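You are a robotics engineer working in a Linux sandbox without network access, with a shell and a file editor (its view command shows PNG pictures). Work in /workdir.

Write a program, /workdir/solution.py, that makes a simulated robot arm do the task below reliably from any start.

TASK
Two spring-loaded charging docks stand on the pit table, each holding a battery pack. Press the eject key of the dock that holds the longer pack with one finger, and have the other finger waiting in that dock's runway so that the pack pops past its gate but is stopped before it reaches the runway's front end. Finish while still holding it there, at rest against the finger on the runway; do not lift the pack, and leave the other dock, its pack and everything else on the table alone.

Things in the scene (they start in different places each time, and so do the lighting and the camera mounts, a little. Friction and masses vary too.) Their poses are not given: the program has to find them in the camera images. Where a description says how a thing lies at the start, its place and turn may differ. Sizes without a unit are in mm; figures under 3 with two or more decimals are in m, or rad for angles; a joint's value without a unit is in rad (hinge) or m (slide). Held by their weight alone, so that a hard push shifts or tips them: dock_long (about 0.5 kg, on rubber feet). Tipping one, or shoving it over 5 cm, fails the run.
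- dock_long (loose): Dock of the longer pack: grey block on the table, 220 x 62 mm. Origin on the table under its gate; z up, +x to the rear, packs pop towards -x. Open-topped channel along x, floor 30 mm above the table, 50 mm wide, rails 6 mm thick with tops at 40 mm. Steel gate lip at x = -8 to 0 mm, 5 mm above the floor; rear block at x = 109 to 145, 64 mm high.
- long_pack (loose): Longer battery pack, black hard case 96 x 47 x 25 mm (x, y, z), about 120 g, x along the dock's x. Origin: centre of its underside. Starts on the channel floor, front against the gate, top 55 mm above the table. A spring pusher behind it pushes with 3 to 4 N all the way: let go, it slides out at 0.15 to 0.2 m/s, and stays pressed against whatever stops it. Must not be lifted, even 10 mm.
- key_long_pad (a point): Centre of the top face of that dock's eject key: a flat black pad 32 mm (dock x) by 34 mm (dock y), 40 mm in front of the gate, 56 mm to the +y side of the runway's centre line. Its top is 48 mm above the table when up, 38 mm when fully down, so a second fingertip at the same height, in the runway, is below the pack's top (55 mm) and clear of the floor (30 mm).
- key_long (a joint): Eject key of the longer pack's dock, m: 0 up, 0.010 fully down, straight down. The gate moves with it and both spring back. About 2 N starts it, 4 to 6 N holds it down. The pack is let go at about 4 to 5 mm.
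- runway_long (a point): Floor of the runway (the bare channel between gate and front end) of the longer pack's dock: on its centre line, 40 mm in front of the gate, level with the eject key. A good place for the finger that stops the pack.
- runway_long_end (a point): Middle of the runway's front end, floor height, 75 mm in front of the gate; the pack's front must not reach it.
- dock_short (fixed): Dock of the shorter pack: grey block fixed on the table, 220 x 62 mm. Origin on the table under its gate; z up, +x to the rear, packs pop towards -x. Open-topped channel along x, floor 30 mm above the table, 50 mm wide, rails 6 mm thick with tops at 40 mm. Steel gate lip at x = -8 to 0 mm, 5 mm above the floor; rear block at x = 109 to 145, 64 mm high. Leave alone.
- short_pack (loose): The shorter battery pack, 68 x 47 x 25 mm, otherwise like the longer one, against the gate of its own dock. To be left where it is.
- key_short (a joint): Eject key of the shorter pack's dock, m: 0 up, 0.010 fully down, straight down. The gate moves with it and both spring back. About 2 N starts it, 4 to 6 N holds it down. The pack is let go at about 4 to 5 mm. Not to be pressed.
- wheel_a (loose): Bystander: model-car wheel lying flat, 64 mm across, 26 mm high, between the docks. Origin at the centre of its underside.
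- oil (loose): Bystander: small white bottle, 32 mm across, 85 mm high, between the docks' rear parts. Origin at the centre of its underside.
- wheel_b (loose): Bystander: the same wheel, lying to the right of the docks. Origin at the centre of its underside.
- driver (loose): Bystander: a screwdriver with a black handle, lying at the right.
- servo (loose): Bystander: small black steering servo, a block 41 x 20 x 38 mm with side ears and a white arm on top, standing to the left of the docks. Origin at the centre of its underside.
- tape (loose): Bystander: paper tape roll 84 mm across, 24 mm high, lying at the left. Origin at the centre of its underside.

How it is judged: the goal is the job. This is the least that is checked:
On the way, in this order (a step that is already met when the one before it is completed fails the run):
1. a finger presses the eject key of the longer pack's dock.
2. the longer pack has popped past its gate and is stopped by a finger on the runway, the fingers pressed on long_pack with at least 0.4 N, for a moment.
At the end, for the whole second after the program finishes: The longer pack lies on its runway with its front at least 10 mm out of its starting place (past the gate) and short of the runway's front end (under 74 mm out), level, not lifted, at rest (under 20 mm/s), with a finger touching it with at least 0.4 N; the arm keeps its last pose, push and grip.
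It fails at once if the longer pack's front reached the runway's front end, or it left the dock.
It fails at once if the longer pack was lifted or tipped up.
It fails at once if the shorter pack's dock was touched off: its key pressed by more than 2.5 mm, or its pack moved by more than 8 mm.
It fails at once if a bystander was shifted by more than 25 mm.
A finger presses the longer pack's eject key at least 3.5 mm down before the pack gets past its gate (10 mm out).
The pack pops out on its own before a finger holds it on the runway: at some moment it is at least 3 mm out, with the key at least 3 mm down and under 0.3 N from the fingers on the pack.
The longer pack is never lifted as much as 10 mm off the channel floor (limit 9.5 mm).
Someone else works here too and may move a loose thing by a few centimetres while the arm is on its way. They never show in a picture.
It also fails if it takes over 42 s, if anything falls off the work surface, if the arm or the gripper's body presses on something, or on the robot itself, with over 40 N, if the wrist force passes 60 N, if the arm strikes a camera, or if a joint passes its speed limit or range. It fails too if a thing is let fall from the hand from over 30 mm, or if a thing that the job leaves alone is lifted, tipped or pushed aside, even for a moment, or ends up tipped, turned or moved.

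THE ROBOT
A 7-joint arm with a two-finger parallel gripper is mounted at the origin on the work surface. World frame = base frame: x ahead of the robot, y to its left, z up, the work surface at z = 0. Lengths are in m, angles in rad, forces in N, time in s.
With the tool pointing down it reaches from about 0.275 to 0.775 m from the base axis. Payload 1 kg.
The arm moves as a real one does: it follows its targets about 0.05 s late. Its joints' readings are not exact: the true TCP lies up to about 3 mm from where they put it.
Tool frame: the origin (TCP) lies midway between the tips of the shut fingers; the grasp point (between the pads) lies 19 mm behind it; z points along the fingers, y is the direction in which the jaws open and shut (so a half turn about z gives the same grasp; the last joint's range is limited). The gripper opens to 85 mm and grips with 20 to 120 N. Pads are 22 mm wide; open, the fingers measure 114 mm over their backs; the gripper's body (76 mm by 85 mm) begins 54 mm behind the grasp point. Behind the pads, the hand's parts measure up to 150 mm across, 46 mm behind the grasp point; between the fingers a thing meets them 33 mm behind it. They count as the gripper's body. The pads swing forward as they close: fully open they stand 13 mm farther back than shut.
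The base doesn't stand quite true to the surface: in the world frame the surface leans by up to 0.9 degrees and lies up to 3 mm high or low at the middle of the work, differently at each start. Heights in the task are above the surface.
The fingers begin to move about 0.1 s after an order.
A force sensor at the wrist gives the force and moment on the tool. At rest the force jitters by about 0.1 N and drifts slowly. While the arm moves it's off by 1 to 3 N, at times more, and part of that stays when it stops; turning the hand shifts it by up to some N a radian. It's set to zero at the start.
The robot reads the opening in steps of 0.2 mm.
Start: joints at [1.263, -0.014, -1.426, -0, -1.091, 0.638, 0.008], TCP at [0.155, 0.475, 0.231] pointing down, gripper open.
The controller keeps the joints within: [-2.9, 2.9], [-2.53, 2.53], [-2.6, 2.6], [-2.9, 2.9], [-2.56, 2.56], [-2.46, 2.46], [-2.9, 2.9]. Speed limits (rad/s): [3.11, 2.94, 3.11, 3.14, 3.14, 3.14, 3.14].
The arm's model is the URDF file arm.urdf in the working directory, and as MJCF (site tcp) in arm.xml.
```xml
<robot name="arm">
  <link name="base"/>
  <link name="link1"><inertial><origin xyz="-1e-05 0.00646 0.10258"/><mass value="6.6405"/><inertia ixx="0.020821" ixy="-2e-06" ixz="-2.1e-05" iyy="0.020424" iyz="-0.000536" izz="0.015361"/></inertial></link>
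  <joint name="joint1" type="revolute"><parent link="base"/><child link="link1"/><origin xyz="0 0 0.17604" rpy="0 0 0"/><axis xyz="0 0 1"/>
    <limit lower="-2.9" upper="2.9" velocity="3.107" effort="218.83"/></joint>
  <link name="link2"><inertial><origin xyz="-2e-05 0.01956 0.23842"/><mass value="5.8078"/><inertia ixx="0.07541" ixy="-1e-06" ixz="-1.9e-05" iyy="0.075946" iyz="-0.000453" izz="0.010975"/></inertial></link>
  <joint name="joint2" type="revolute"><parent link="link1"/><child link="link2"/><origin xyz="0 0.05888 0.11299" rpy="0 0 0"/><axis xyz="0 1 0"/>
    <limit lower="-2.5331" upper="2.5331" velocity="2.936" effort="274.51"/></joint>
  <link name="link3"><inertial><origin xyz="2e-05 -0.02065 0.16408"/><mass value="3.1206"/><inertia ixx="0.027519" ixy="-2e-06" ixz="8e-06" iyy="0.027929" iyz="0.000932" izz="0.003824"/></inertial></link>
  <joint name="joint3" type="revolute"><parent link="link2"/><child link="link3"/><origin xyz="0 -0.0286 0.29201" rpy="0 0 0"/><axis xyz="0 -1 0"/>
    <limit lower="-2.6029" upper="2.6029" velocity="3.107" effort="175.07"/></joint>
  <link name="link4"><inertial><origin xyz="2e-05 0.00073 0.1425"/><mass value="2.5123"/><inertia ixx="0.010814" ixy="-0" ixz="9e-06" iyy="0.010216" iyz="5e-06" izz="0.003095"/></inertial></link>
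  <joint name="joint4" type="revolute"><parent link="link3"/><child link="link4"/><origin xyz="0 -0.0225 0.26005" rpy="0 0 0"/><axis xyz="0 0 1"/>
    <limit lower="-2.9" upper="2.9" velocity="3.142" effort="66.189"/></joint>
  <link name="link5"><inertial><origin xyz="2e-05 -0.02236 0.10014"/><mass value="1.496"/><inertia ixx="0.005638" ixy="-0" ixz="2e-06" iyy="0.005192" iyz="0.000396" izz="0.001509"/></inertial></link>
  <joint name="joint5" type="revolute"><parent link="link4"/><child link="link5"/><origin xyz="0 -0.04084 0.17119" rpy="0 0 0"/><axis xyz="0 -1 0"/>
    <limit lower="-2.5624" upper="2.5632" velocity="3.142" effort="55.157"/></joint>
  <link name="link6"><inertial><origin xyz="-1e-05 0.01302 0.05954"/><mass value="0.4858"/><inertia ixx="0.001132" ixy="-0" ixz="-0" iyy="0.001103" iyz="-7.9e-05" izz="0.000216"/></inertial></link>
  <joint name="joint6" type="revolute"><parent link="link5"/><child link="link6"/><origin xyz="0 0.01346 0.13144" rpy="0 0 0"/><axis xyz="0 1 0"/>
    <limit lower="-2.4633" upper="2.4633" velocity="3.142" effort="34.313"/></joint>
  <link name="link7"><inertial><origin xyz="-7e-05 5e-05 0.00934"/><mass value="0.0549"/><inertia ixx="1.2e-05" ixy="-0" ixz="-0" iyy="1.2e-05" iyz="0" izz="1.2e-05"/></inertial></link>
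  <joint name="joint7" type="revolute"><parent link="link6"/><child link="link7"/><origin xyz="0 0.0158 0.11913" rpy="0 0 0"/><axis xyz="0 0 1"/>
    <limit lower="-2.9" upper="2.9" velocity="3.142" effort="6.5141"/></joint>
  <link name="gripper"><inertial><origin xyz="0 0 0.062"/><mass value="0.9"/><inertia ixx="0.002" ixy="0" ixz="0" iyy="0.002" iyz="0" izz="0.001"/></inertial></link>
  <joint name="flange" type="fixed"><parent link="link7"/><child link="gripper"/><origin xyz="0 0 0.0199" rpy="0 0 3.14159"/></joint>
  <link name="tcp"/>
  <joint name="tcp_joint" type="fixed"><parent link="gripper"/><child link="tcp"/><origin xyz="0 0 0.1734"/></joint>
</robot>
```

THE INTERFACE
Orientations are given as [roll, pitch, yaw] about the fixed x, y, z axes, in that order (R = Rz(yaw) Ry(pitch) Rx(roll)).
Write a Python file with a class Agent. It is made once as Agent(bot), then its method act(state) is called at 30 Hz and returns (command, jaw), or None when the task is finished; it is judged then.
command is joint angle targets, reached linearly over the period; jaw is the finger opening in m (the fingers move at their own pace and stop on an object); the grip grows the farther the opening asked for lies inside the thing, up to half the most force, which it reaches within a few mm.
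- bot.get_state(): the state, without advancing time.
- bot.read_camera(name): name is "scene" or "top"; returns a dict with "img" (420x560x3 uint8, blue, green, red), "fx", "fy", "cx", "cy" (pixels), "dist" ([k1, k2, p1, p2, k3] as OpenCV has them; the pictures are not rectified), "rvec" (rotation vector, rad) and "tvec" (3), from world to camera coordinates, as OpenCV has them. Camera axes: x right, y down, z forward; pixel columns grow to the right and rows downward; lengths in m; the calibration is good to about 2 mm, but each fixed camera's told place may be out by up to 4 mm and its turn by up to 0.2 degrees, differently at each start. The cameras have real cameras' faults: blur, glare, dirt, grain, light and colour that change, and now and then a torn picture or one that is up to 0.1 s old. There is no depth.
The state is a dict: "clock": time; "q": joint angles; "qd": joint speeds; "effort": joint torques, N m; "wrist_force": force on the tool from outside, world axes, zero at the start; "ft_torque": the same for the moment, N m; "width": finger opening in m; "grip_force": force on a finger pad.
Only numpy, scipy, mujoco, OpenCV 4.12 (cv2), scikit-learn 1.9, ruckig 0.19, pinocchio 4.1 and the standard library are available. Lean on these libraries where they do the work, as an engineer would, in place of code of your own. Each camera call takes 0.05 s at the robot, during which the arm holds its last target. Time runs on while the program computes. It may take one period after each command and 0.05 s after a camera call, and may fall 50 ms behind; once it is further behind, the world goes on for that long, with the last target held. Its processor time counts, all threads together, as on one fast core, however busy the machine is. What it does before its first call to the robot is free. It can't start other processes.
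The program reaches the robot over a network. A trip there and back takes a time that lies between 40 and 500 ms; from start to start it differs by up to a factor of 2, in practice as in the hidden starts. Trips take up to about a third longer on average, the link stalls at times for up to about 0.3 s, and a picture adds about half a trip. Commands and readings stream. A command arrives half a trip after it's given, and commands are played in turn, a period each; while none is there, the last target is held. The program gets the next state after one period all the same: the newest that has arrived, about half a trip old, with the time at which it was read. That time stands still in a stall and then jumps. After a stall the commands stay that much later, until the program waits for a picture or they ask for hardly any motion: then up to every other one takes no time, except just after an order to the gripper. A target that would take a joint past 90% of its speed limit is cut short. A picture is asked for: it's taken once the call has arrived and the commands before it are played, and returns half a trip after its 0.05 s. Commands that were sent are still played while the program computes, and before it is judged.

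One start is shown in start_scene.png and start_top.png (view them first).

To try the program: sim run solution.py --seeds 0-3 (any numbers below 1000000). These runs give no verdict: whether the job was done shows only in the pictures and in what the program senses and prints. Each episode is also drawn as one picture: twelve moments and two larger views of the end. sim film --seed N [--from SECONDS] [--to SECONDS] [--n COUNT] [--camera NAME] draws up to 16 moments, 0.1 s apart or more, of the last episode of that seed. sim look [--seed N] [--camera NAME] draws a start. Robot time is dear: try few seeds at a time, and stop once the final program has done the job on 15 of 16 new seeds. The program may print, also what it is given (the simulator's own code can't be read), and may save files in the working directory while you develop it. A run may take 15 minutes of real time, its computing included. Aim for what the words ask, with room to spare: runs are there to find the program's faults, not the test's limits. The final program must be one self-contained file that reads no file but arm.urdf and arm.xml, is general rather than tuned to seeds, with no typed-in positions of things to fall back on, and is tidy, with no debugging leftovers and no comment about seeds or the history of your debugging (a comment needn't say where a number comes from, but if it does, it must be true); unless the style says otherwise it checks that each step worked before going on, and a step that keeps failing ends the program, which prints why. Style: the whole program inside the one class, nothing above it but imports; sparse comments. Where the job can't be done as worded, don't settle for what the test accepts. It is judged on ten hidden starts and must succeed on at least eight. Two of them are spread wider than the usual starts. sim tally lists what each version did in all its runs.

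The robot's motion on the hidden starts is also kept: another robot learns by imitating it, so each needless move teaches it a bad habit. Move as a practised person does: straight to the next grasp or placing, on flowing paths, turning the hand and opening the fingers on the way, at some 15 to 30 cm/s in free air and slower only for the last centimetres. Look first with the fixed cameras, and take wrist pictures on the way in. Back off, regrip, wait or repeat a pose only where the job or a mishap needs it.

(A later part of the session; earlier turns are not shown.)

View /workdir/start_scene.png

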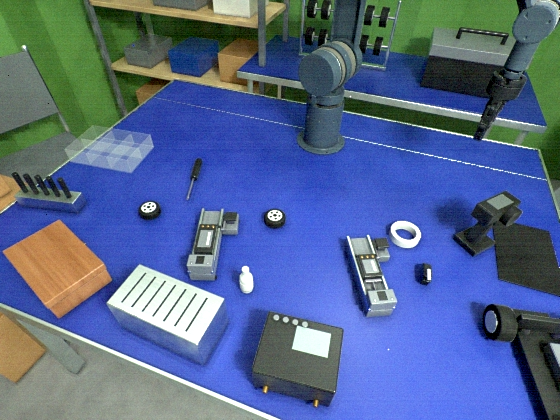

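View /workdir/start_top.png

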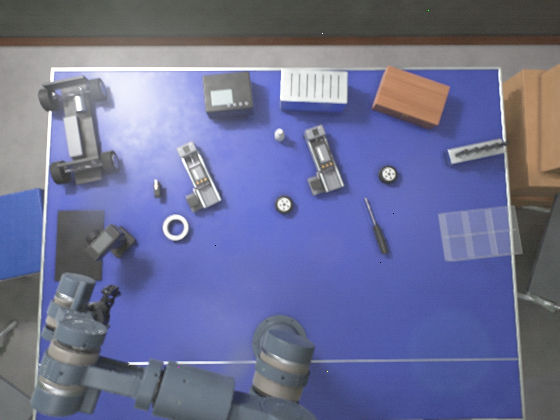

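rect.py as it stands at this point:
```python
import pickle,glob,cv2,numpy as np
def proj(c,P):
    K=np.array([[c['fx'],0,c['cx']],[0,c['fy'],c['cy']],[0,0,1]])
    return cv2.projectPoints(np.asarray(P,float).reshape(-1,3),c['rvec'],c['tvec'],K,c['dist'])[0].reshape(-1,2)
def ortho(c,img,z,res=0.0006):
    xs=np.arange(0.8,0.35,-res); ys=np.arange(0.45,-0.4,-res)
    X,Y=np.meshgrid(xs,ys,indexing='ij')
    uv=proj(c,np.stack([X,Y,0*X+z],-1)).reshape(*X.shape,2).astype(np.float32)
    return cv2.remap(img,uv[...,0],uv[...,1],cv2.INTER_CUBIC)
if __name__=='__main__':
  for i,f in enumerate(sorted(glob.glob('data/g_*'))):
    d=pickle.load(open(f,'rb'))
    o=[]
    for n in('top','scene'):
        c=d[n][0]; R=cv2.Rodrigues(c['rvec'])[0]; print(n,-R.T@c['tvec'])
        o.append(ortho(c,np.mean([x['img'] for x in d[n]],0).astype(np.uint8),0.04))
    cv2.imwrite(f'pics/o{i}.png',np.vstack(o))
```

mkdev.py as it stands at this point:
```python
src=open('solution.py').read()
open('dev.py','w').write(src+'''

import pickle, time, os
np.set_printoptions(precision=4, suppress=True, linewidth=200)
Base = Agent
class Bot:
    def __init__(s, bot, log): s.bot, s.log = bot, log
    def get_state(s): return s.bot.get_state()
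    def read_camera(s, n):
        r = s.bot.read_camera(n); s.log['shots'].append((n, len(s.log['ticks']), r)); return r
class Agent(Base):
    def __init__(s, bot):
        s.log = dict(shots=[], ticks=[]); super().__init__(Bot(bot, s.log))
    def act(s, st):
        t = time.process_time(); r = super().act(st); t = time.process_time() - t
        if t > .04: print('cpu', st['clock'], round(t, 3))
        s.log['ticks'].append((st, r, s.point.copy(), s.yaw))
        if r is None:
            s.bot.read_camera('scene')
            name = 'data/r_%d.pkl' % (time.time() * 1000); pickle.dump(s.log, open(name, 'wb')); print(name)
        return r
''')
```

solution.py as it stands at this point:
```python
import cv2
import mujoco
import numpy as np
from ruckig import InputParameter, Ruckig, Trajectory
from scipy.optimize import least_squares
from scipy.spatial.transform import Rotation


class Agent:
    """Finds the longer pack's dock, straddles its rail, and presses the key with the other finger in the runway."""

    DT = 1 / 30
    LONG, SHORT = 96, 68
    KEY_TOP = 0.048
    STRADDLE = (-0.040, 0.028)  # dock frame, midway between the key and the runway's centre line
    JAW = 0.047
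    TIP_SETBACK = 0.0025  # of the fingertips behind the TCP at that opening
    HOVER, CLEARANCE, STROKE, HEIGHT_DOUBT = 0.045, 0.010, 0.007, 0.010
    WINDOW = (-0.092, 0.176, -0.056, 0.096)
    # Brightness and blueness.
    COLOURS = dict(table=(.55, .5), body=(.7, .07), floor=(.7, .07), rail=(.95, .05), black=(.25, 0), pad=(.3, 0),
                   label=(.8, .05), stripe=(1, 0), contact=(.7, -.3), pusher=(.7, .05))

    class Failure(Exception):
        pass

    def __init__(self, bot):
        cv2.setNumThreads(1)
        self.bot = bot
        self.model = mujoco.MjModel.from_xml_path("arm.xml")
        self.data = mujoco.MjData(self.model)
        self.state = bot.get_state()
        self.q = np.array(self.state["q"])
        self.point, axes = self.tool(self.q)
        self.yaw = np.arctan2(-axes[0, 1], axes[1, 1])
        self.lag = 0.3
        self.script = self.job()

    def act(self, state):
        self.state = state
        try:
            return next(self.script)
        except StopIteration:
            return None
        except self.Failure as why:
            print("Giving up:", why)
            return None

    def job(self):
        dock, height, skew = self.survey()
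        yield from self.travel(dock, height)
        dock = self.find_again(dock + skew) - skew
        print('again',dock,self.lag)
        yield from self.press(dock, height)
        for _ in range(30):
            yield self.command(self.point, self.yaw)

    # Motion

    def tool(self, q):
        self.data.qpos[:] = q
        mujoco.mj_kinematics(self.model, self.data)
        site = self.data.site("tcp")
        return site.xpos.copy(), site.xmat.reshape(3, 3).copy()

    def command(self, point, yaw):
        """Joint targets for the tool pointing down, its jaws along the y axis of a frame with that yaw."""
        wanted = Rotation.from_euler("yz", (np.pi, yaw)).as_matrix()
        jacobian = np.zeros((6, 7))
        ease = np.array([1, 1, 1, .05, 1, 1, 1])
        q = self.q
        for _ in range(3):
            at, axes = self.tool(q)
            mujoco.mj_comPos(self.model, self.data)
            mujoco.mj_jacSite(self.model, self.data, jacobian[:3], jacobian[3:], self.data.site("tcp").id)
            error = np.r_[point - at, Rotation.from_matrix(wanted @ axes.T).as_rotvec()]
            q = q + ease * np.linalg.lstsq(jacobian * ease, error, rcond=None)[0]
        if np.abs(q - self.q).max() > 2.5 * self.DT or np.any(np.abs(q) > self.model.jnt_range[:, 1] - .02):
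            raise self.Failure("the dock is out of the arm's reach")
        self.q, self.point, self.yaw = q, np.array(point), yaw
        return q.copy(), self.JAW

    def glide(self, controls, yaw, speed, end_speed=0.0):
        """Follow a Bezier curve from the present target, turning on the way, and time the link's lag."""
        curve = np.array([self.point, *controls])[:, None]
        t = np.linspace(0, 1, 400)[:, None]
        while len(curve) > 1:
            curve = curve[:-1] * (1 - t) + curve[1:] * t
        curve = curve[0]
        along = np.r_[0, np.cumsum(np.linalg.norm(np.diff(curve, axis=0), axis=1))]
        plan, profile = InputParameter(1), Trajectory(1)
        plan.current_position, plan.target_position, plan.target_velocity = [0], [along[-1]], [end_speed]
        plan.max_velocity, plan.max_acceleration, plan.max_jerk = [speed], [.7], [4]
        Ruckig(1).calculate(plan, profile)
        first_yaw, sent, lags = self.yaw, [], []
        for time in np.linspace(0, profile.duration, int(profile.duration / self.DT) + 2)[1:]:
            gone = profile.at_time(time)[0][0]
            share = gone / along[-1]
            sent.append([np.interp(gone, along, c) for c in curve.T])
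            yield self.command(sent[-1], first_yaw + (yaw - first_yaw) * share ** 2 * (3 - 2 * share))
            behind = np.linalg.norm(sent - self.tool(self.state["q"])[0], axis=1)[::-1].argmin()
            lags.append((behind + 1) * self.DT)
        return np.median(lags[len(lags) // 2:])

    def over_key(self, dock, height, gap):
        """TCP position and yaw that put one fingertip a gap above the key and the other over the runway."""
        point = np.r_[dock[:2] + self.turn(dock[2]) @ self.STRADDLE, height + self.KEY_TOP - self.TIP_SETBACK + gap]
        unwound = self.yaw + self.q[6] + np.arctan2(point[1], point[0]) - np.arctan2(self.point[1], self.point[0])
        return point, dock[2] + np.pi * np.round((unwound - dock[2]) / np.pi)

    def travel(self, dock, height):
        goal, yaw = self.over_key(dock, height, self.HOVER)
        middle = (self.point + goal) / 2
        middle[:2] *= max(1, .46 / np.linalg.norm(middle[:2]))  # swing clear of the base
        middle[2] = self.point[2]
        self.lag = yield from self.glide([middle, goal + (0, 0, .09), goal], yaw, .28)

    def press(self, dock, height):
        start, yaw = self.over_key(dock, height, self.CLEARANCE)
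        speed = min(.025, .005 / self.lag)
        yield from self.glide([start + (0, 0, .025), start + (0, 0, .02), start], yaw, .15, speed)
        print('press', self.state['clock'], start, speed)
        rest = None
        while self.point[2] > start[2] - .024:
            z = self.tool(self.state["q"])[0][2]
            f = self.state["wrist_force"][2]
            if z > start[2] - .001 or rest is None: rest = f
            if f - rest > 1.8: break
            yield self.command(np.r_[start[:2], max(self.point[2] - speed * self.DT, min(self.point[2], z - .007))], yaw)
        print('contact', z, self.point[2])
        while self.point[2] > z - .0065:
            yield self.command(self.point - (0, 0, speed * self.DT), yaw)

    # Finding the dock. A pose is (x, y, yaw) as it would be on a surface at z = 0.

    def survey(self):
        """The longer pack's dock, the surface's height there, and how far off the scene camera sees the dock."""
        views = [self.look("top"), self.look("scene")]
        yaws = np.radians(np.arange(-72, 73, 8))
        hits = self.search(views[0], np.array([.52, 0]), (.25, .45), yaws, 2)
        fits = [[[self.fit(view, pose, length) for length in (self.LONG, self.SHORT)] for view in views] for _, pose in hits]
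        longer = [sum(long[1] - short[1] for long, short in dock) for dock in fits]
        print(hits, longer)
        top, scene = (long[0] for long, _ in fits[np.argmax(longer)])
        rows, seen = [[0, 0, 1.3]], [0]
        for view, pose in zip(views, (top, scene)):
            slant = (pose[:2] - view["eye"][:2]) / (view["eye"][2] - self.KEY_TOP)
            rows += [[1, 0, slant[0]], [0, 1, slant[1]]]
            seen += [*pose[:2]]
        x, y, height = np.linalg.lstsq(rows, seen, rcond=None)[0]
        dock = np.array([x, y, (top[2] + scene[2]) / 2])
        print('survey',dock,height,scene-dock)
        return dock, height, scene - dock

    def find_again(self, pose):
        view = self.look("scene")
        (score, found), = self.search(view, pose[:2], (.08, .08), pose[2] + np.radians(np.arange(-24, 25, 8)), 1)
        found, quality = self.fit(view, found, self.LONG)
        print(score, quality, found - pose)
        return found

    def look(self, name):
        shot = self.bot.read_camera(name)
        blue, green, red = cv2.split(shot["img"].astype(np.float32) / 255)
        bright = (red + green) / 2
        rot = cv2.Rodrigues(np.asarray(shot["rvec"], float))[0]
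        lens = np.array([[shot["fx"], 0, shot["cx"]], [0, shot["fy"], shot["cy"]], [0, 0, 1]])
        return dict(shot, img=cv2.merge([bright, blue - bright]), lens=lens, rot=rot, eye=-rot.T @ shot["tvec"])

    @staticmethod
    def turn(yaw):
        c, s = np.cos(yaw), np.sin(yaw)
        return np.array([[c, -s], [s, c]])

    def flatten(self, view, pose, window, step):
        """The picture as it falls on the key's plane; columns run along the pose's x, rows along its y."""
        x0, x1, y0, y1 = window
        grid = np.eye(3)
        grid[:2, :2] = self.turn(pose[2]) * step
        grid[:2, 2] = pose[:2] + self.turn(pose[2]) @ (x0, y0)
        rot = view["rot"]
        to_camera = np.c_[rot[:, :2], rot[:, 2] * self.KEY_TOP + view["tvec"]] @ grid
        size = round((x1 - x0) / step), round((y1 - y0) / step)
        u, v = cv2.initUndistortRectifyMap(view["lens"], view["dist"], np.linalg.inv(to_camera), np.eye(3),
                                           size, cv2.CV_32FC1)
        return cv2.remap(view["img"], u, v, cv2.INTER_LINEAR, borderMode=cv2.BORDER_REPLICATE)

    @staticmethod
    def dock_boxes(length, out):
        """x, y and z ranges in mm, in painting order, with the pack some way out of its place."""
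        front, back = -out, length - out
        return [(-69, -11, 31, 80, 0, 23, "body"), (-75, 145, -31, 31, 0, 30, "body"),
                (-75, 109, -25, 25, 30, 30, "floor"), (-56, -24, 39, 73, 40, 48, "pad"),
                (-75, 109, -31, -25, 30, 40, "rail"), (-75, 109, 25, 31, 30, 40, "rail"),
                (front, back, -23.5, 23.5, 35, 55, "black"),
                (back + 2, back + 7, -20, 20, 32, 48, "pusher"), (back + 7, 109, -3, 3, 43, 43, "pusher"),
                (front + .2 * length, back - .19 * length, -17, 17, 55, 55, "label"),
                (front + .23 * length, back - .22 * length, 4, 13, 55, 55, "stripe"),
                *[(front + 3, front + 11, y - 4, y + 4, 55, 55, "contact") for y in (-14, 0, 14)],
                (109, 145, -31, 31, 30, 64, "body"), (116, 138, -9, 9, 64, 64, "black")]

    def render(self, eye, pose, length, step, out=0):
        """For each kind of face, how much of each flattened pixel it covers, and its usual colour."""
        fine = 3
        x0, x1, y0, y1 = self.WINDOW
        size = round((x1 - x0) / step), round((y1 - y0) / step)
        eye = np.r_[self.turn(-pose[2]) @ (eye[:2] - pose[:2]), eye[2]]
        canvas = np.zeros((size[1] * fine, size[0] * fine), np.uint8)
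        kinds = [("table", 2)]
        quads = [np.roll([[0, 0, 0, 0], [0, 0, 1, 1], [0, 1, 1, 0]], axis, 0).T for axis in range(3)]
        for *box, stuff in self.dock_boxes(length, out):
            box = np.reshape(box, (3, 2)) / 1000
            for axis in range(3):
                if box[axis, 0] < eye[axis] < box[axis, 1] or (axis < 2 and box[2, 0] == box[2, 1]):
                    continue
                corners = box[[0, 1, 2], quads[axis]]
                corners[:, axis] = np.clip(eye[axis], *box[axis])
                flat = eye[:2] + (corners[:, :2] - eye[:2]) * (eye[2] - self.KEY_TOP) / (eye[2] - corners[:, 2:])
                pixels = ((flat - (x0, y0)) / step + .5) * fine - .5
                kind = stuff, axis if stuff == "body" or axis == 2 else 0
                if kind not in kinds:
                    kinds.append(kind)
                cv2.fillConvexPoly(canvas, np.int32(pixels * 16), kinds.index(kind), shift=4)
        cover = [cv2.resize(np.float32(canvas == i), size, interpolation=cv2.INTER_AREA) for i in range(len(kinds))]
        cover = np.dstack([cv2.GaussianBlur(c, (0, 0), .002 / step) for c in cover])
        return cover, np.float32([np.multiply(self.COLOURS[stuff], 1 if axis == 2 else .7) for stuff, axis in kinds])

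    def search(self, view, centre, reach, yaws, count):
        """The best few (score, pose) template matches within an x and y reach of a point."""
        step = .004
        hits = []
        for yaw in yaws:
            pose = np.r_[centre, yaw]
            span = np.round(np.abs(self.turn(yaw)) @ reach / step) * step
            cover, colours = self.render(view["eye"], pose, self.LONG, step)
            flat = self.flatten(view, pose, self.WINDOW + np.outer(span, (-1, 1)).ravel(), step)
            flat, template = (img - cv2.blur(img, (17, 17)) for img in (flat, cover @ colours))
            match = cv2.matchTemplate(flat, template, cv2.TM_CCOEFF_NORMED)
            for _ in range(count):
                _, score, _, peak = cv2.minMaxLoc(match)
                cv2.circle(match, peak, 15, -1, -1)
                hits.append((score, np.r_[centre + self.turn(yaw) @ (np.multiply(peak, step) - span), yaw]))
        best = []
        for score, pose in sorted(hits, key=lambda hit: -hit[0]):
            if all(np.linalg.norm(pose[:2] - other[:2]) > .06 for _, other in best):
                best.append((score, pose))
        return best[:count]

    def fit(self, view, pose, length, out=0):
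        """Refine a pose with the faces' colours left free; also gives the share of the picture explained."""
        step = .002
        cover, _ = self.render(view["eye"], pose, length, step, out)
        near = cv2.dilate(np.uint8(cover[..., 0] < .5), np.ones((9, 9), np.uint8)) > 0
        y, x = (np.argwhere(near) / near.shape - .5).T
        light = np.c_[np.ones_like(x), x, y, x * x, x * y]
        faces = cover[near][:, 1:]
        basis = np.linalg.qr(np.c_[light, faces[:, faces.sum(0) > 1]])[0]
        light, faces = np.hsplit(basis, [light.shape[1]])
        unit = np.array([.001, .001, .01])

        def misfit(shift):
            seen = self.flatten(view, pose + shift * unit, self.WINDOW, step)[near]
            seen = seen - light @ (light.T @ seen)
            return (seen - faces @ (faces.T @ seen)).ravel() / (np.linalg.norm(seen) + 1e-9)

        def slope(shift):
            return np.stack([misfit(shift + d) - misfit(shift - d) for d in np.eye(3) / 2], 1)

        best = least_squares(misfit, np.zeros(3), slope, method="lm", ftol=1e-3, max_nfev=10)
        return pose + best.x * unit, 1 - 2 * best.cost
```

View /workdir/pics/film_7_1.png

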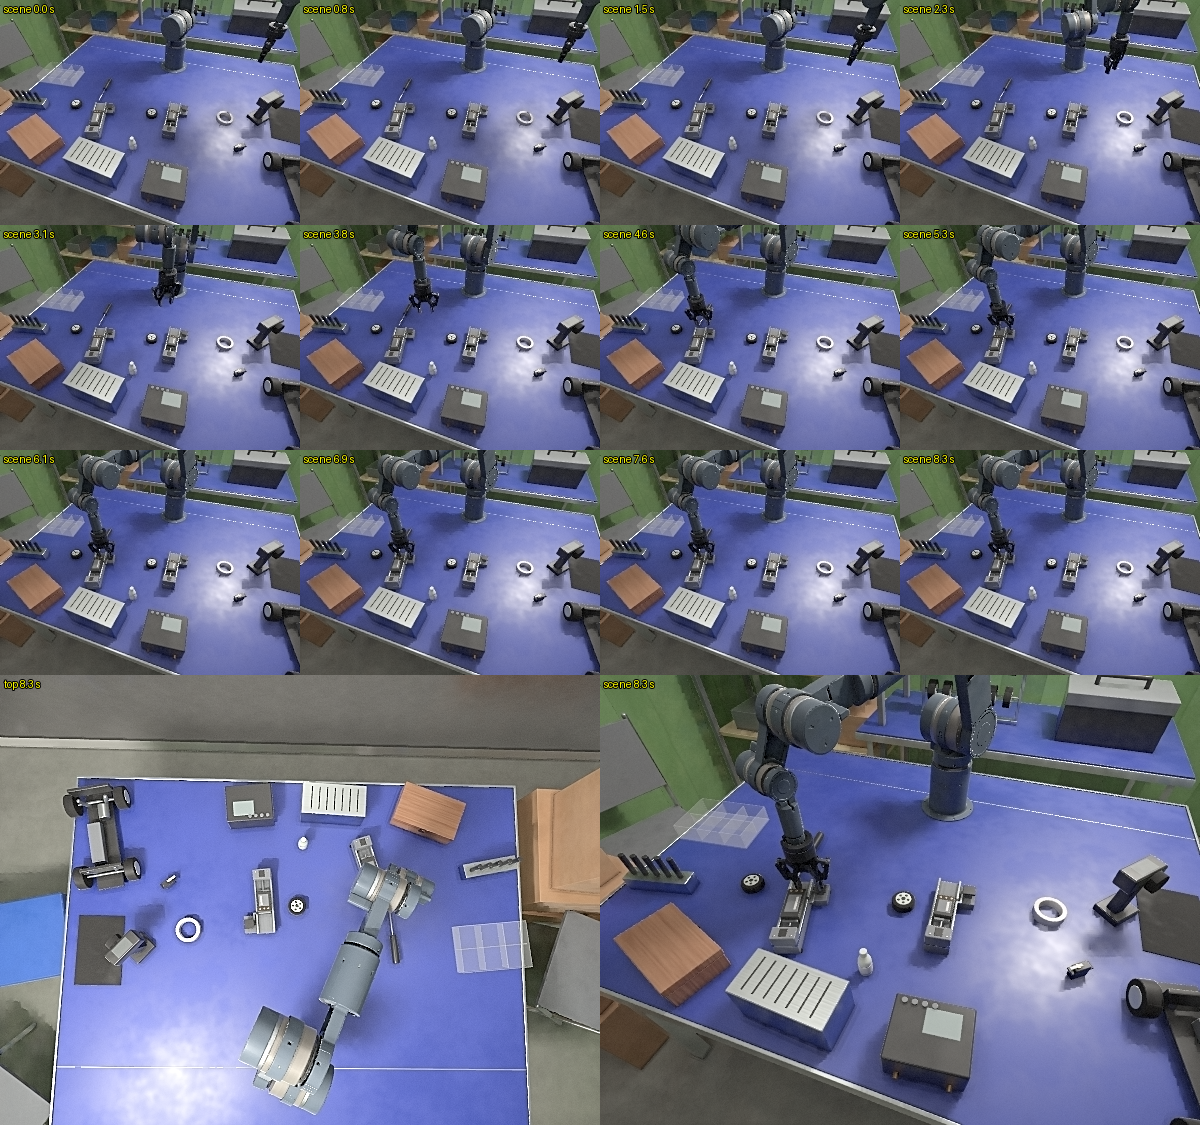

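```bash
cd /workdir; cat > t2.py <<'E'
import pickle,glob,cv2,numpy as np
from solution import Agent
from rect import proj
np.set_printoptions(precision=3,suppress=True,linewidth=200)
ims=[]
for f in sorted(glob.glob('data/r_*')):
    L=pickle.load(open(f,'rb'));S=[s[2] for s in L['shots']]
    class B:
        def get_state(s): return L['ticks'][0][0]
        def read_camera(s,n): return S.pop(0)
    a=Agent(B());T=list(S);d,h,k=a.survey();p=a.find_again(d+k);v=a.look('scene')
    print([round(a.fit(v,p,96,o)[1],3) for o in range(0,60,10)])
    u=proj(T[-1],np.r_[p[:2],.05])[0].astype(int)
    ims.append(np.vstack([cv2.resize(t['img'][u[1]-60:u[1]+60,u[0]-55:u[0]+55],None,fx=4,fy=4,interpolation=cv2.INTER_CUBIC) for t in T[-2:]]))
cv2.imwrite('pics/m.png',np.hstack(ims))
o=[]
for c in T[:2]:
    im=cv2.resize(c['img'],None,fx=3,fy=3,interpolation=cv2.INTER_CUBIC)
    for z,col in((0,(0,255,0)),(.1,(0,255,255)),(.2,(0,0,255))):
        q=(proj(c,[[.25,.45,z],[.35,.45,z],[.35,.6,z],[.25,.6,z]])*3+1).astype(np.int32);cv2.polylines(im,[q],True,col)
    o.append(im)
cv2.imwrite('pics/m2.png',np.hstack([o[0][450:1050,:700],o[1][300:900,980:]]))
E
OMP_NUM_THREADS=1 python3 t2.py
```

View /workdir/pics/m.png

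View /workdir/pics/m2.png

```text
[(0.620072066783905, array([ 0.5 , -0.06,  0.  ])), (0.587040364742279, array([ 0.454,  0.248, -0.279]))] [np.float64(-0.14086411840112978), np.float64(0.2544156570234304)]
survey [ 0.45   0.248 -0.333] 0.0010402814797142446 [-0.003 -0.001  0.003]
0.7577508091926575 0.7364942443833897 [-0.002 -0.    -0.003]
[np.float64(0.599), np.float64(0.622), np.float64(0.655), np.float64(0.673), np.float64(0.627), np.float64(0.61)]
[(0.7231132984161377, array([ 0.528,  0.102, -0.279])), (0.6194233298301697, array([ 0.44 , -0.119, -0.279]))] [np.float64(0.2074361711992847), np.float64(-0.1289650139136338)]
survey [ 0.526  0.103 -0.278] 0.0011097538316760826 [-0.003  0.    -0.004]
0.7140120267868042 0.8338826315554414 [-0. -0.  0.]
[np.float64(0.582), np.float64(0.62), np.float64(0.672), np.float64(0.735), np.float64(0.655), np.float64(0.611)]
[(0.6881014704704285, array([0.472, 0.114, 0.14 ])), (0.6668335199356079, array([ 0.594, -0.258,  0.279]))] [np.float64(-0.10862406418342674), np.float64(0.3082438888203607)]
survey [ 0.596 -0.26   0.321] -0.0013562404866456212 [ 0.004 -0.    -0.003]
0.7023286819458008 0.7704624326572839 [ 0.001 -0.     0.002]
[np.float64(0.54), np.float64(0.625), np.float64(0.696), np.float64(0.652), np.float64(0.574), np.float64(0.525)]
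```

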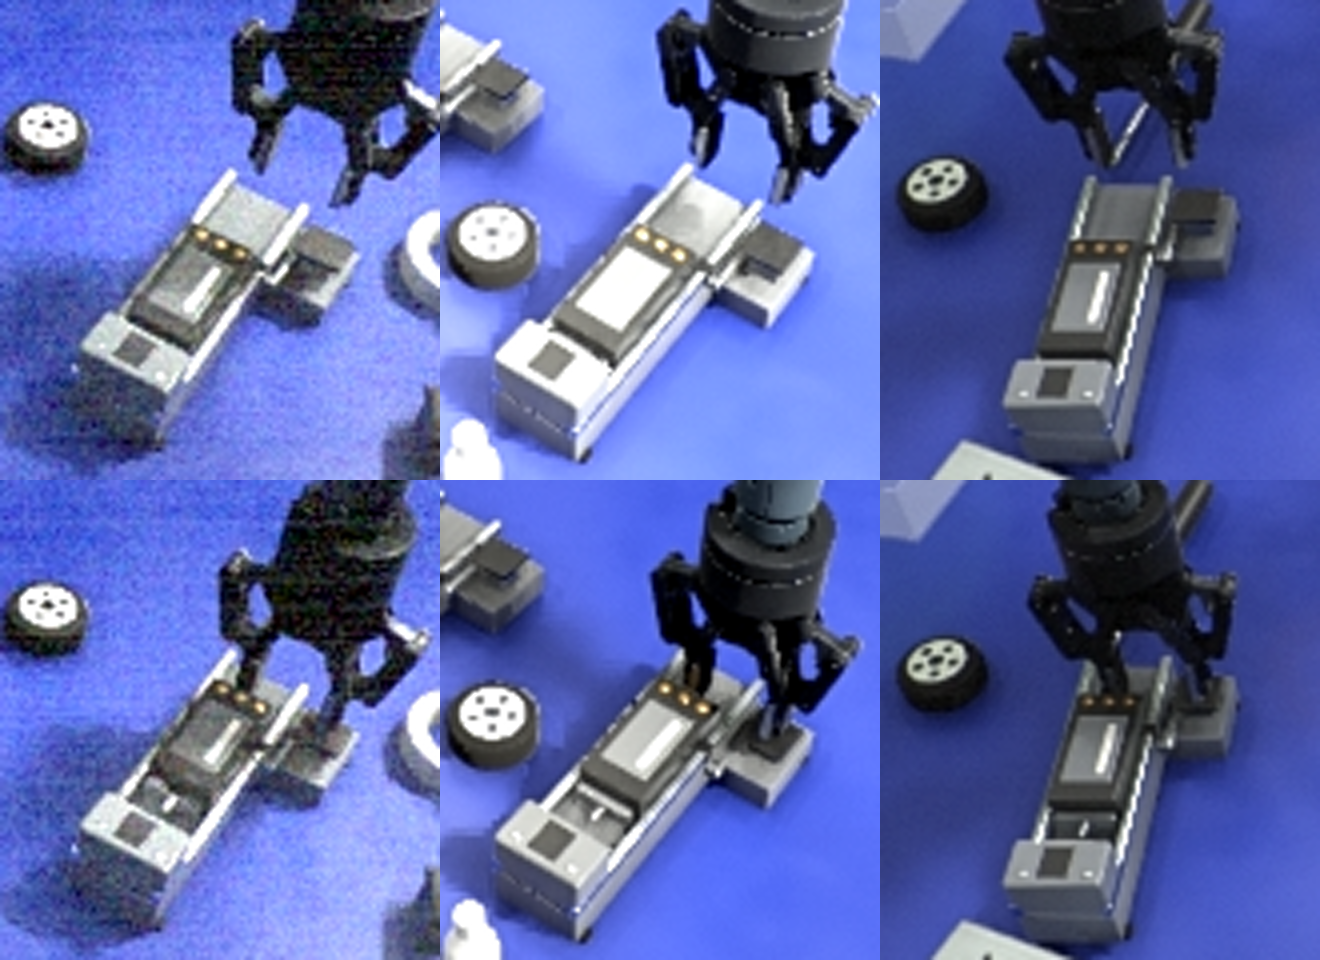

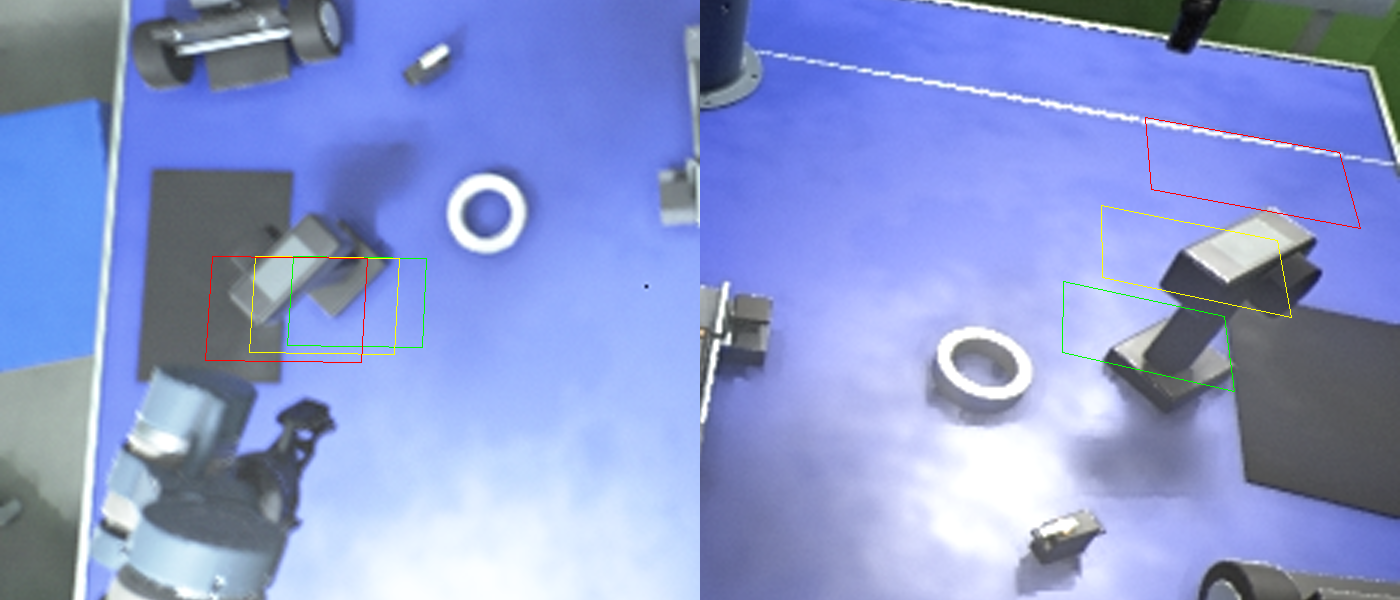

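```bash
cd /workdir; cat > ed.py <<'E'
s=open('solution.py').read()
def between(a,b,new):
    global s
    i=s.index(a);j=s.index(b,i);s=s[:i]+new+s[j:]
between('    TIP_SETBACK','    WINDOW','''    HOVER, CLEARANCE, STROKE = 0.045, 0.011, 0.0075
    TOUCH, HARD_PUSH, PACK_MOMENT = 0.5, 15.0, 0.06
    GOOD_FIT = 0.5
''')
between('    def job(self):','    # Motion','''    def job(self):
        dock, height, skew = self.survey()
        yield from self.travel(dock, height)
        for _ in range(3):
            dock = self.find_again(dock + skew) - skew
            felt = yield from self.press(dock, height)
            out = self.pack_out(dock + skew)
            if felt and out:
                print(f"The pack rests against the finger, about {out} mm out.")
                return
            if felt or out:
                raise self.Failure(f"pack felt: {felt}, seen {out} mm out; holding still, as it may be loose")
            print("The pack stayed in; rising to try again.")
            yield from self.glide([self.point + (0, 0, self.HOVER)], self.yaw, .15)
        raise self.Failure("the pack would not come out")

''')
s=s.replace("self.KEY_TOP - self.TIP_SETBACK + gap","self.KEY_TOP + gap")
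between('    def press(self','    # Finding the dock','''    def press(self, dock, height):
        """Feel for the key and push it most of the way down; tells whether the pack is felt on the other finger."""
        start, yaw = self.over_key(dock, height, self.CLEARANCE)
        speed = min(.025, .0055 / self.lag)
        above = np.r_[start[:2], (self.point[2] + start[2]) / 2 + .005]
        yield from self.glide([above, above, start], yaw, .15, speed)

        # Readings come late, so the target never leads the last height felt free by more than one stroke.
        free, idle_moment = start[2], self.state["ft_torque"][2]
        while self.state["grip_force"] < self.TOUCH and self.state["wrist_force"][2] < self.HARD_PUSH / 2:
            free = min(free, self.tool(self.state["q"])[0][2])
            idle_moment += .3 * (self.state["ft_torque"][2] - idle_moment)
            if free < start[2] - 2 * self.CLEARANCE:
                return False
            yield self.sink(free - self.STROKE, speed)

        # A stall of the link can hide where the touch began; the deeper steps make up for that.
        touched = min(free, self.tool(self.state["q"])[0][2])
        print('touch', round((touched - start[2] + self.CLEARANCE) * 1e3, 1), round((free - touched) * 1e3, 1), self.lag)
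        for bottom in np.arange(free - self.STROKE, touched - self.STROKE - .002, -.0015):
            held, arrived = 0, None
            for _ in range(round(4 / self.DT)):
                if self.state["wrist_force"][2] > self.HARD_PUSH:
                    yield self.command(np.r_[start[:2], self.tool(self.state["q"])[0][2] + .0005], yaw)
                    return self.feels_pack(idle_moment)
                yield self.sink(bottom, max(speed, .015))
                if arrived is None and self.tool(self.state["q"])[0][2] < bottom + .001:
                    arrived = self.state["clock"]
                held = held + 1 if self.feels_pack(idle_moment) else 0
                if arrived is not None and held >= 6:
                    return True
                if arrived is not None and not held and self.state["clock"] > arrived + .5:
                    break
        return self.feels_pack(idle_moment)

    def sink(self, bottom, speed):
        return self.command(self.point - (0, 0, np.clip(self.point[2] - bottom, 0, speed * self.DT)), self.yaw)

    def feels_pack(self, idle_moment):
        """The pack's push on the runway finger twists the hand clockwise, seen from above."""
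        return idle_moment - self.state["ft_torque"][2] > self.PACK_MOMENT

''')
between('    def survey(self):','    def look(self','''    def survey(self):
        """The longer pack's dock, the surface's height there, and how far off the scene camera sees the dock."""
        for attempt in range(6):
            views = self.look("top"), self.look("scene")
            hits = self.search(views[attempt % 2], np.array([.52, 0]), (.25, .45), np.radians(np.arange(-72, 73, 8)), 4)
            docks = list(islice(filter(None, (self.examine(views, pose) for pose in hits)), 2))
            if len(docks) == 2:
                (short_lead, _), (long_lead, dock) = sorted(docks, key=lambda found: found[0])
                if long_lead > 0 and long_lead - short_lead > .08:
                    return dock
        raise self.Failure("could not make out both docks and which pack is longer")

    def examine(self, views, guess):
        """How much better a long pack fits than a short one, and the dock; None unless both cameras agree on one."""
        lead, poses = 0, []
        rows, seen = [[0, 0, 1.3]], [0]  # the surface is known to lie near z = 0
        for view in views:
            (long_pose, long_fit), (short_pose, short_fit) = (self.fit(view, guess, n) for n in (self.LONG, self.SHORT))
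            print('  fit', guess, round(long_fit, 2), round(short_fit, 2))
            if max(long_fit, short_fit) < self.GOOD_FIT:
                return None
            lead += long_fit - short_fit
            poses.append(long_pose if long_fit > short_fit else short_pose)
            slant = (guess[:2] - view["eye"][:2]) / (view["eye"][2] - self.KEY_TOP)
            rows += [[1, 0, slant[0]], [0, 1, slant[1]]]
            seen += [*poses[-1][:2]]
        top, scene = poses
        print('  diff', top - scene)
        if np.any(np.abs(top - scene) > (.02, .014, .07)):
            return None
        x, y, height = np.linalg.lstsq(rows, seen, rcond=None)[0]
        dock = np.array([x, y, (top[2] + scene[2]) / 2])
        return lead, (dock, height, scene - dock)

    def find_again(self, pose):
        """The dock as the scene camera sees it now; if it was moved, two pictures must agree on the new place."""
        last = pose
        for _ in range(8):
            view = self.look("scene")
            guess, = self.search(view, pose[:2], (.08, .08), pose[2] + np.radians(np.arange(-24, 25, 8)), 1)
            found, quality = self.fit(view, guess, self.LONG)
            print('again', round(quality, 2), found - pose)
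            if quality > self.GOOD_FIT:
                if np.all(np.abs(found - last) < (.004, .004, .03)):
                    return found
                last = found
        raise self.Failure("lost sight of the dock")

    def pack_out(self, pose):
        """Roughly how many mm the pack has come out."""
        view = self.look("scene")
        return max((0, 20, 30, 40), key=lambda out: self.fit(view, pose, self.LONG, out)[1])

''')
s=s.replace('import cv2\n','from itertools import islice\n\nimport cv2\n',1)
s=s.replace('The best few (score, pose) template matches within','The poses of the best few template matches within')
s=s.replace('''        for score, pose in sorted(hits, key=lambda hit: -hit[0]):
            if all(np.linalg.norm(pose[:2] - other[:2]) > .06 for _, other in best):
                best.append((score, pose))''','''        for _, pose in sorted(hits, key=lambda hit: -hit[0]):
            if all(np.linalg.norm(pose[:2] - other[:2]) > .09 for other in best):
                best.append(pose)''')
open('solution.py','w').write(s)
E
python3 ed.py; python3 mkdev.py; mkdir old; mv data/r_* old; sim run dev.py --seeds 8-13
```

```text
seed 8: ran (8.09 s, 4.61 s of it while the program computed)
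  peaks (forces smoothed over 0.04 s; joint_speed as a share of its limit): {'wrist_N': 0.03, 'joint_speed': 0.0}
  printed:
      fit [ 0.5744 -0.1862  0.1396] 0.78 0.82
      fit [ 0.5744 -0.1862  0.1396] 0.28 0.38
      fit [0.5155 0.161  0.2793] 0.86 0.72
      fit [0.5155 0.161  0.2793] 0.83 0.71
      diff [-0.0069 -0.0008  0.0087]
      fit [ 0.5086 -0.4795  1.117 ] 0.6 0.65
      fit [ 0.5086 -0.4795  1.117 ] 0.18 0.19
      fit [ 0.6752 -0.4542  1.2566] 0.11 0.1
      fit [0.5242 0.1593 0.2793] 0.86 0.71
      fit [0.5242 0.1593 0.2793] 0.83 0.71
      diff [-0.0068 -0.0007  0.0111]
      fit [ 0.5397 -0.4572  0.9774] 0.16 0.36
      fit [ 0.4459  0.0462 -0.2793] 0.13 0.35
      fit [0.76  0.208 0.   ] 0.32 0.3
      fit [ 0.5744 -0.1862  0.1396] 0.78 0.82
      fit [ 0.5744 -0.1862  0.1396] 0.28 0.42
      fit [0.5155 0.161  0.2793] 0.86 0.72
      fit [0.5155 0.161  0.2793] 0.84 0.72
      diff [-0.007  -0.0008  0.0092]
      fit [ 0.5086 -0.4795  1.117 ] 0.59 0.64
      fit [ 0.5086 -0.4795  1.117 ] 0.17 0.2
      fit [ 0.6765 -0.4504  1.2566] 0.22 0.21
      fit [0.5242 0.1593 0.2793] 0.86 0.71
      fit [0.5242 0.1593 0.2793] 0.83 0.71
      diff [-0.0067 -0.0009  0.0133]
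      fit [ 0.5397 -0.4572  0.9774] 0.16 0.37
      fit [ 0.4459  0.0462 -0.2793] 0.14 0.37
      fit [0.76  0.208 0.   ] 0.33 0.3
      fit [ 0.5744 -0.1862  0.1396] 0.78 0.83
      fit [ 0.5744 -0.1862  0.1396] 0.28 0.42
      fit [0.5155 0.161  0.2793] 0.86 0.72
      fit [0.5155 0.161  0.2793] 0.84 0.72
      diff [-0.0069 -0.0007  0.0089]
      fit [ 0.5086 -0.4795  1.117 ] 0.59 0.64
      fit [ 0.5086 -0.4795  1.117 ] 0.17 0.2
      fit [ 0.6752 -0.4542  1.2566] 0.3 0.28
      fit [0.5242 0.1593 0.2793] 0.86 0.71
      fit [0.5242 0.1593 0.2793] 0.83 0.71
      diff [-0.0068 -0.0008  0.0125]
      fit [ 0.5397 -0.4572  0.9774] 0.16 0.35
      fit [ 0.4459  0.0462 -0.2793] 0.13 0.35
      fit [0.76  0.208 0.   ] 0.33 0.3
    Giving up: could not make out both docks and which pack is longer
    cpu 0.0 7.929
    data/r_1799216311000.pkl
seed 9: ran (8.06 s, 0.74 s of it while the program computed)
  peaks (forces smoothed over 0.04 s; joint_speed as a share of its limit): {'wrist_N': 8.19, 'joint_speed': 0.22}
  printed:
      fit [ 0.5812 -0.2055  0.1396] 0.82 0.74
      fit [ 0.5812 -0.2055  0.1396] 0.81 0.66
      diff [0.0039 0.0006 0.0034]
      fit [0.5081 0.2286 0.1396] 0.77 0.79
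      fit [0.5081 0.2286 0.1396] 0.69 0.8
      diff [0.0037 0.0001 0.0116]
    cpu 0.0 1.228
    again 0.81 [-0.0001  0.0003 -0.0005]
    cpu 4.4333 0.114
    touch -1.7 0.8 0.16666666666666666
    The pack rests against the finger, about 30 mm out.
    cpu 6.3333 0.171
    data/r_1799216302382.pkl
seed 10: ran (7.17 s, 0.38 s of it while the program computed)
  peaks (forces smoothed over 0.04 s; joint_speed as a share of its limit): {'wrist_N': 6.37, 'joint_speed': 0.19}
  printed:
      fit [ 0.4439 -0.2715  0.2793] 0.81 0.85
      fit [ 0.4439 -0.2715  0.2793] 0.66 0.79
      diff [-0.0056 -0.0006  0.001 ]
      fit [ 0.5927  0.1373 -0.2793] 0.85 0.75
      fit [ 0.5927  0.1373 -0.2793] 0.78 0.65
      diff [-0.0043 -0.0008  0.0054]
    cpu 0.0 1.183
    again 0.72 [-0.      0.     -0.0019]
    cpu 3.2083 0.105
    touch 2.3 0.4 0.3
    The pack rests against the finger, about 30 mm out.
    cpu 5.3583 0.186
    data/r_1799216301732.pkl
seed 11: ran (7.7 s, 1.54 s of it while the program computed)
  peaks (forces smoothed over 0.04 s; joint_speed as a share of its limit): {'wrist_N': 7.58, 'joint_speed': 0.3}
  printed:
      fit [ 0.4938  0.228  -0.2793] 0.83 0.74
      fit [ 0.4938  0.228  -0.2793] 0.75 0.59
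      diff [-0.0069  0.0024  0.0146]
      fit [ 0.4564 -0.1816 -0.6981] 0.78 0.8
      fit [ 0.4564 -0.1816 -0.6981] 0.4 0.5
      fit [ 0.7572 -0.4717  1.117 ] 0.61 0.6
      fit [ 0.7572 -0.4717  1.117 ] 0.44 0.43
      fit [ 0.5744 -0.2266  0.8378] 0.37 0.36
      fit [ 0.5015  0.2258 -0.2793] 0.83 0.73
      fit [ 0.5015  0.2258 -0.2793] 0.75 0.63
      diff [-0.0074  0.003   0.01  ]
      fit [ 0.4651 -0.1837 -0.6981] 0.75 0.8
      fit [ 0.4651 -0.1837 -0.6981] 0.53 0.63
      diff [-0.0066  0.0019  0.0124]
    cpu 0.0 2.724
    again 0.74 [ 0.0002 -0.0005  0.001 ]
    cpu 4.1083 0.119
    touch -3.9 0.8 0.15
    The pack rests against the finger, about 30 mm out.
    cpu 6.0667 0.179
    data/r_1799216304754.pkl
seed 12: ran (9.39 s, 1.43 s of it while the program computed)
  peaks (forces smoothed over 0.04 s; joint_speed as a share of its limit): {'wrist_N': 7.13, 'joint_speed': 0.25}
  printed:
      fit [ 0.5639  0.111  -0.1396] 0.75 0.78
      fit [ 0.5639  0.111  -0.1396] 0.67 0.76
      diff [-0.0037  0.0038  0.0127]
      fit [ 0.4181 -0.2829 -0.2793] 0.69 0.65
      fit [ 0.4181 -0.2829 -0.2793] 0.47 0.36
      fit [ 0.4728  0.1238 -0.1396] 0.35 0.32
      fit [ 0.3285 -0.2614 -0.2793] 0.33 0.29
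      fit [ 0.5673  0.1065 -0.1396] 0.73 0.76
      fit [ 0.5673  0.1065 -0.1396] 0.65 0.76
      diff [-0.0038  0.0039  0.014 ]
      fit [ 0.4236 -0.2928 -0.2793] 0.67 0.63
      fit [ 0.4236 -0.2928 -0.2793] 0.58 0.46
      diff [-0.0015  0.0008  0.0215]
    cpu 0.0 2.524
    again 0.56 [0.     0.0001 0.0016]
    cpu 5.4917 0.116
    touch 1.3 0.4 0.3
    The pack rests against the finger, about 30 mm out.
    cpu 7.6333 0.205
    data/r_1799216318818.pkl
seed 13: ran (7.7 s, 0.72 s of it while the program computed)
  peaks (forces smoothed over 0.04 s; joint_speed as a share of its limit): {'wrist_N': 7.34, 'joint_speed': 0.21}
  printed:
      fit [ 0.5717 -0.0921 -0.1396] 0.79 0.67
      fit [ 0.5717 -0.0921 -0.1396] 0.85 0.68
      diff [0.0062 0.0028 0.0091]
      fit [ 0.5433  0.1604 -0.4189] 0.76 0.78
      fit [ 0.5433  0.1604 -0.4189] 0.49 0.67
      diff [0.0041 0.0017 0.017 ]
    cpu 0.0 1.095
    again 0.81 [-0.0005 -0.0001 -0.003 ]
    cpu 4.0 0.109
    touch -2.5 0.8 0.16666666666666666
    The pack rests against the finger, about 30 mm out.
    cpu 5.9417 0.211
    data/r_1799216315804.pkl
seed 9 drawn, picture: /workdir/pics/film_13_9.png
seed 10 drawn, picture: /workdir/pics/film_13_10.png
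seed 11 drawn, picture: /workdir/pics/film_13_11.png
seed 12 drawn, picture: /workdir/pics/film_13_12.png
seed 13 drawn, picture: /workdir/pics/film_13_13.png
6 run
```

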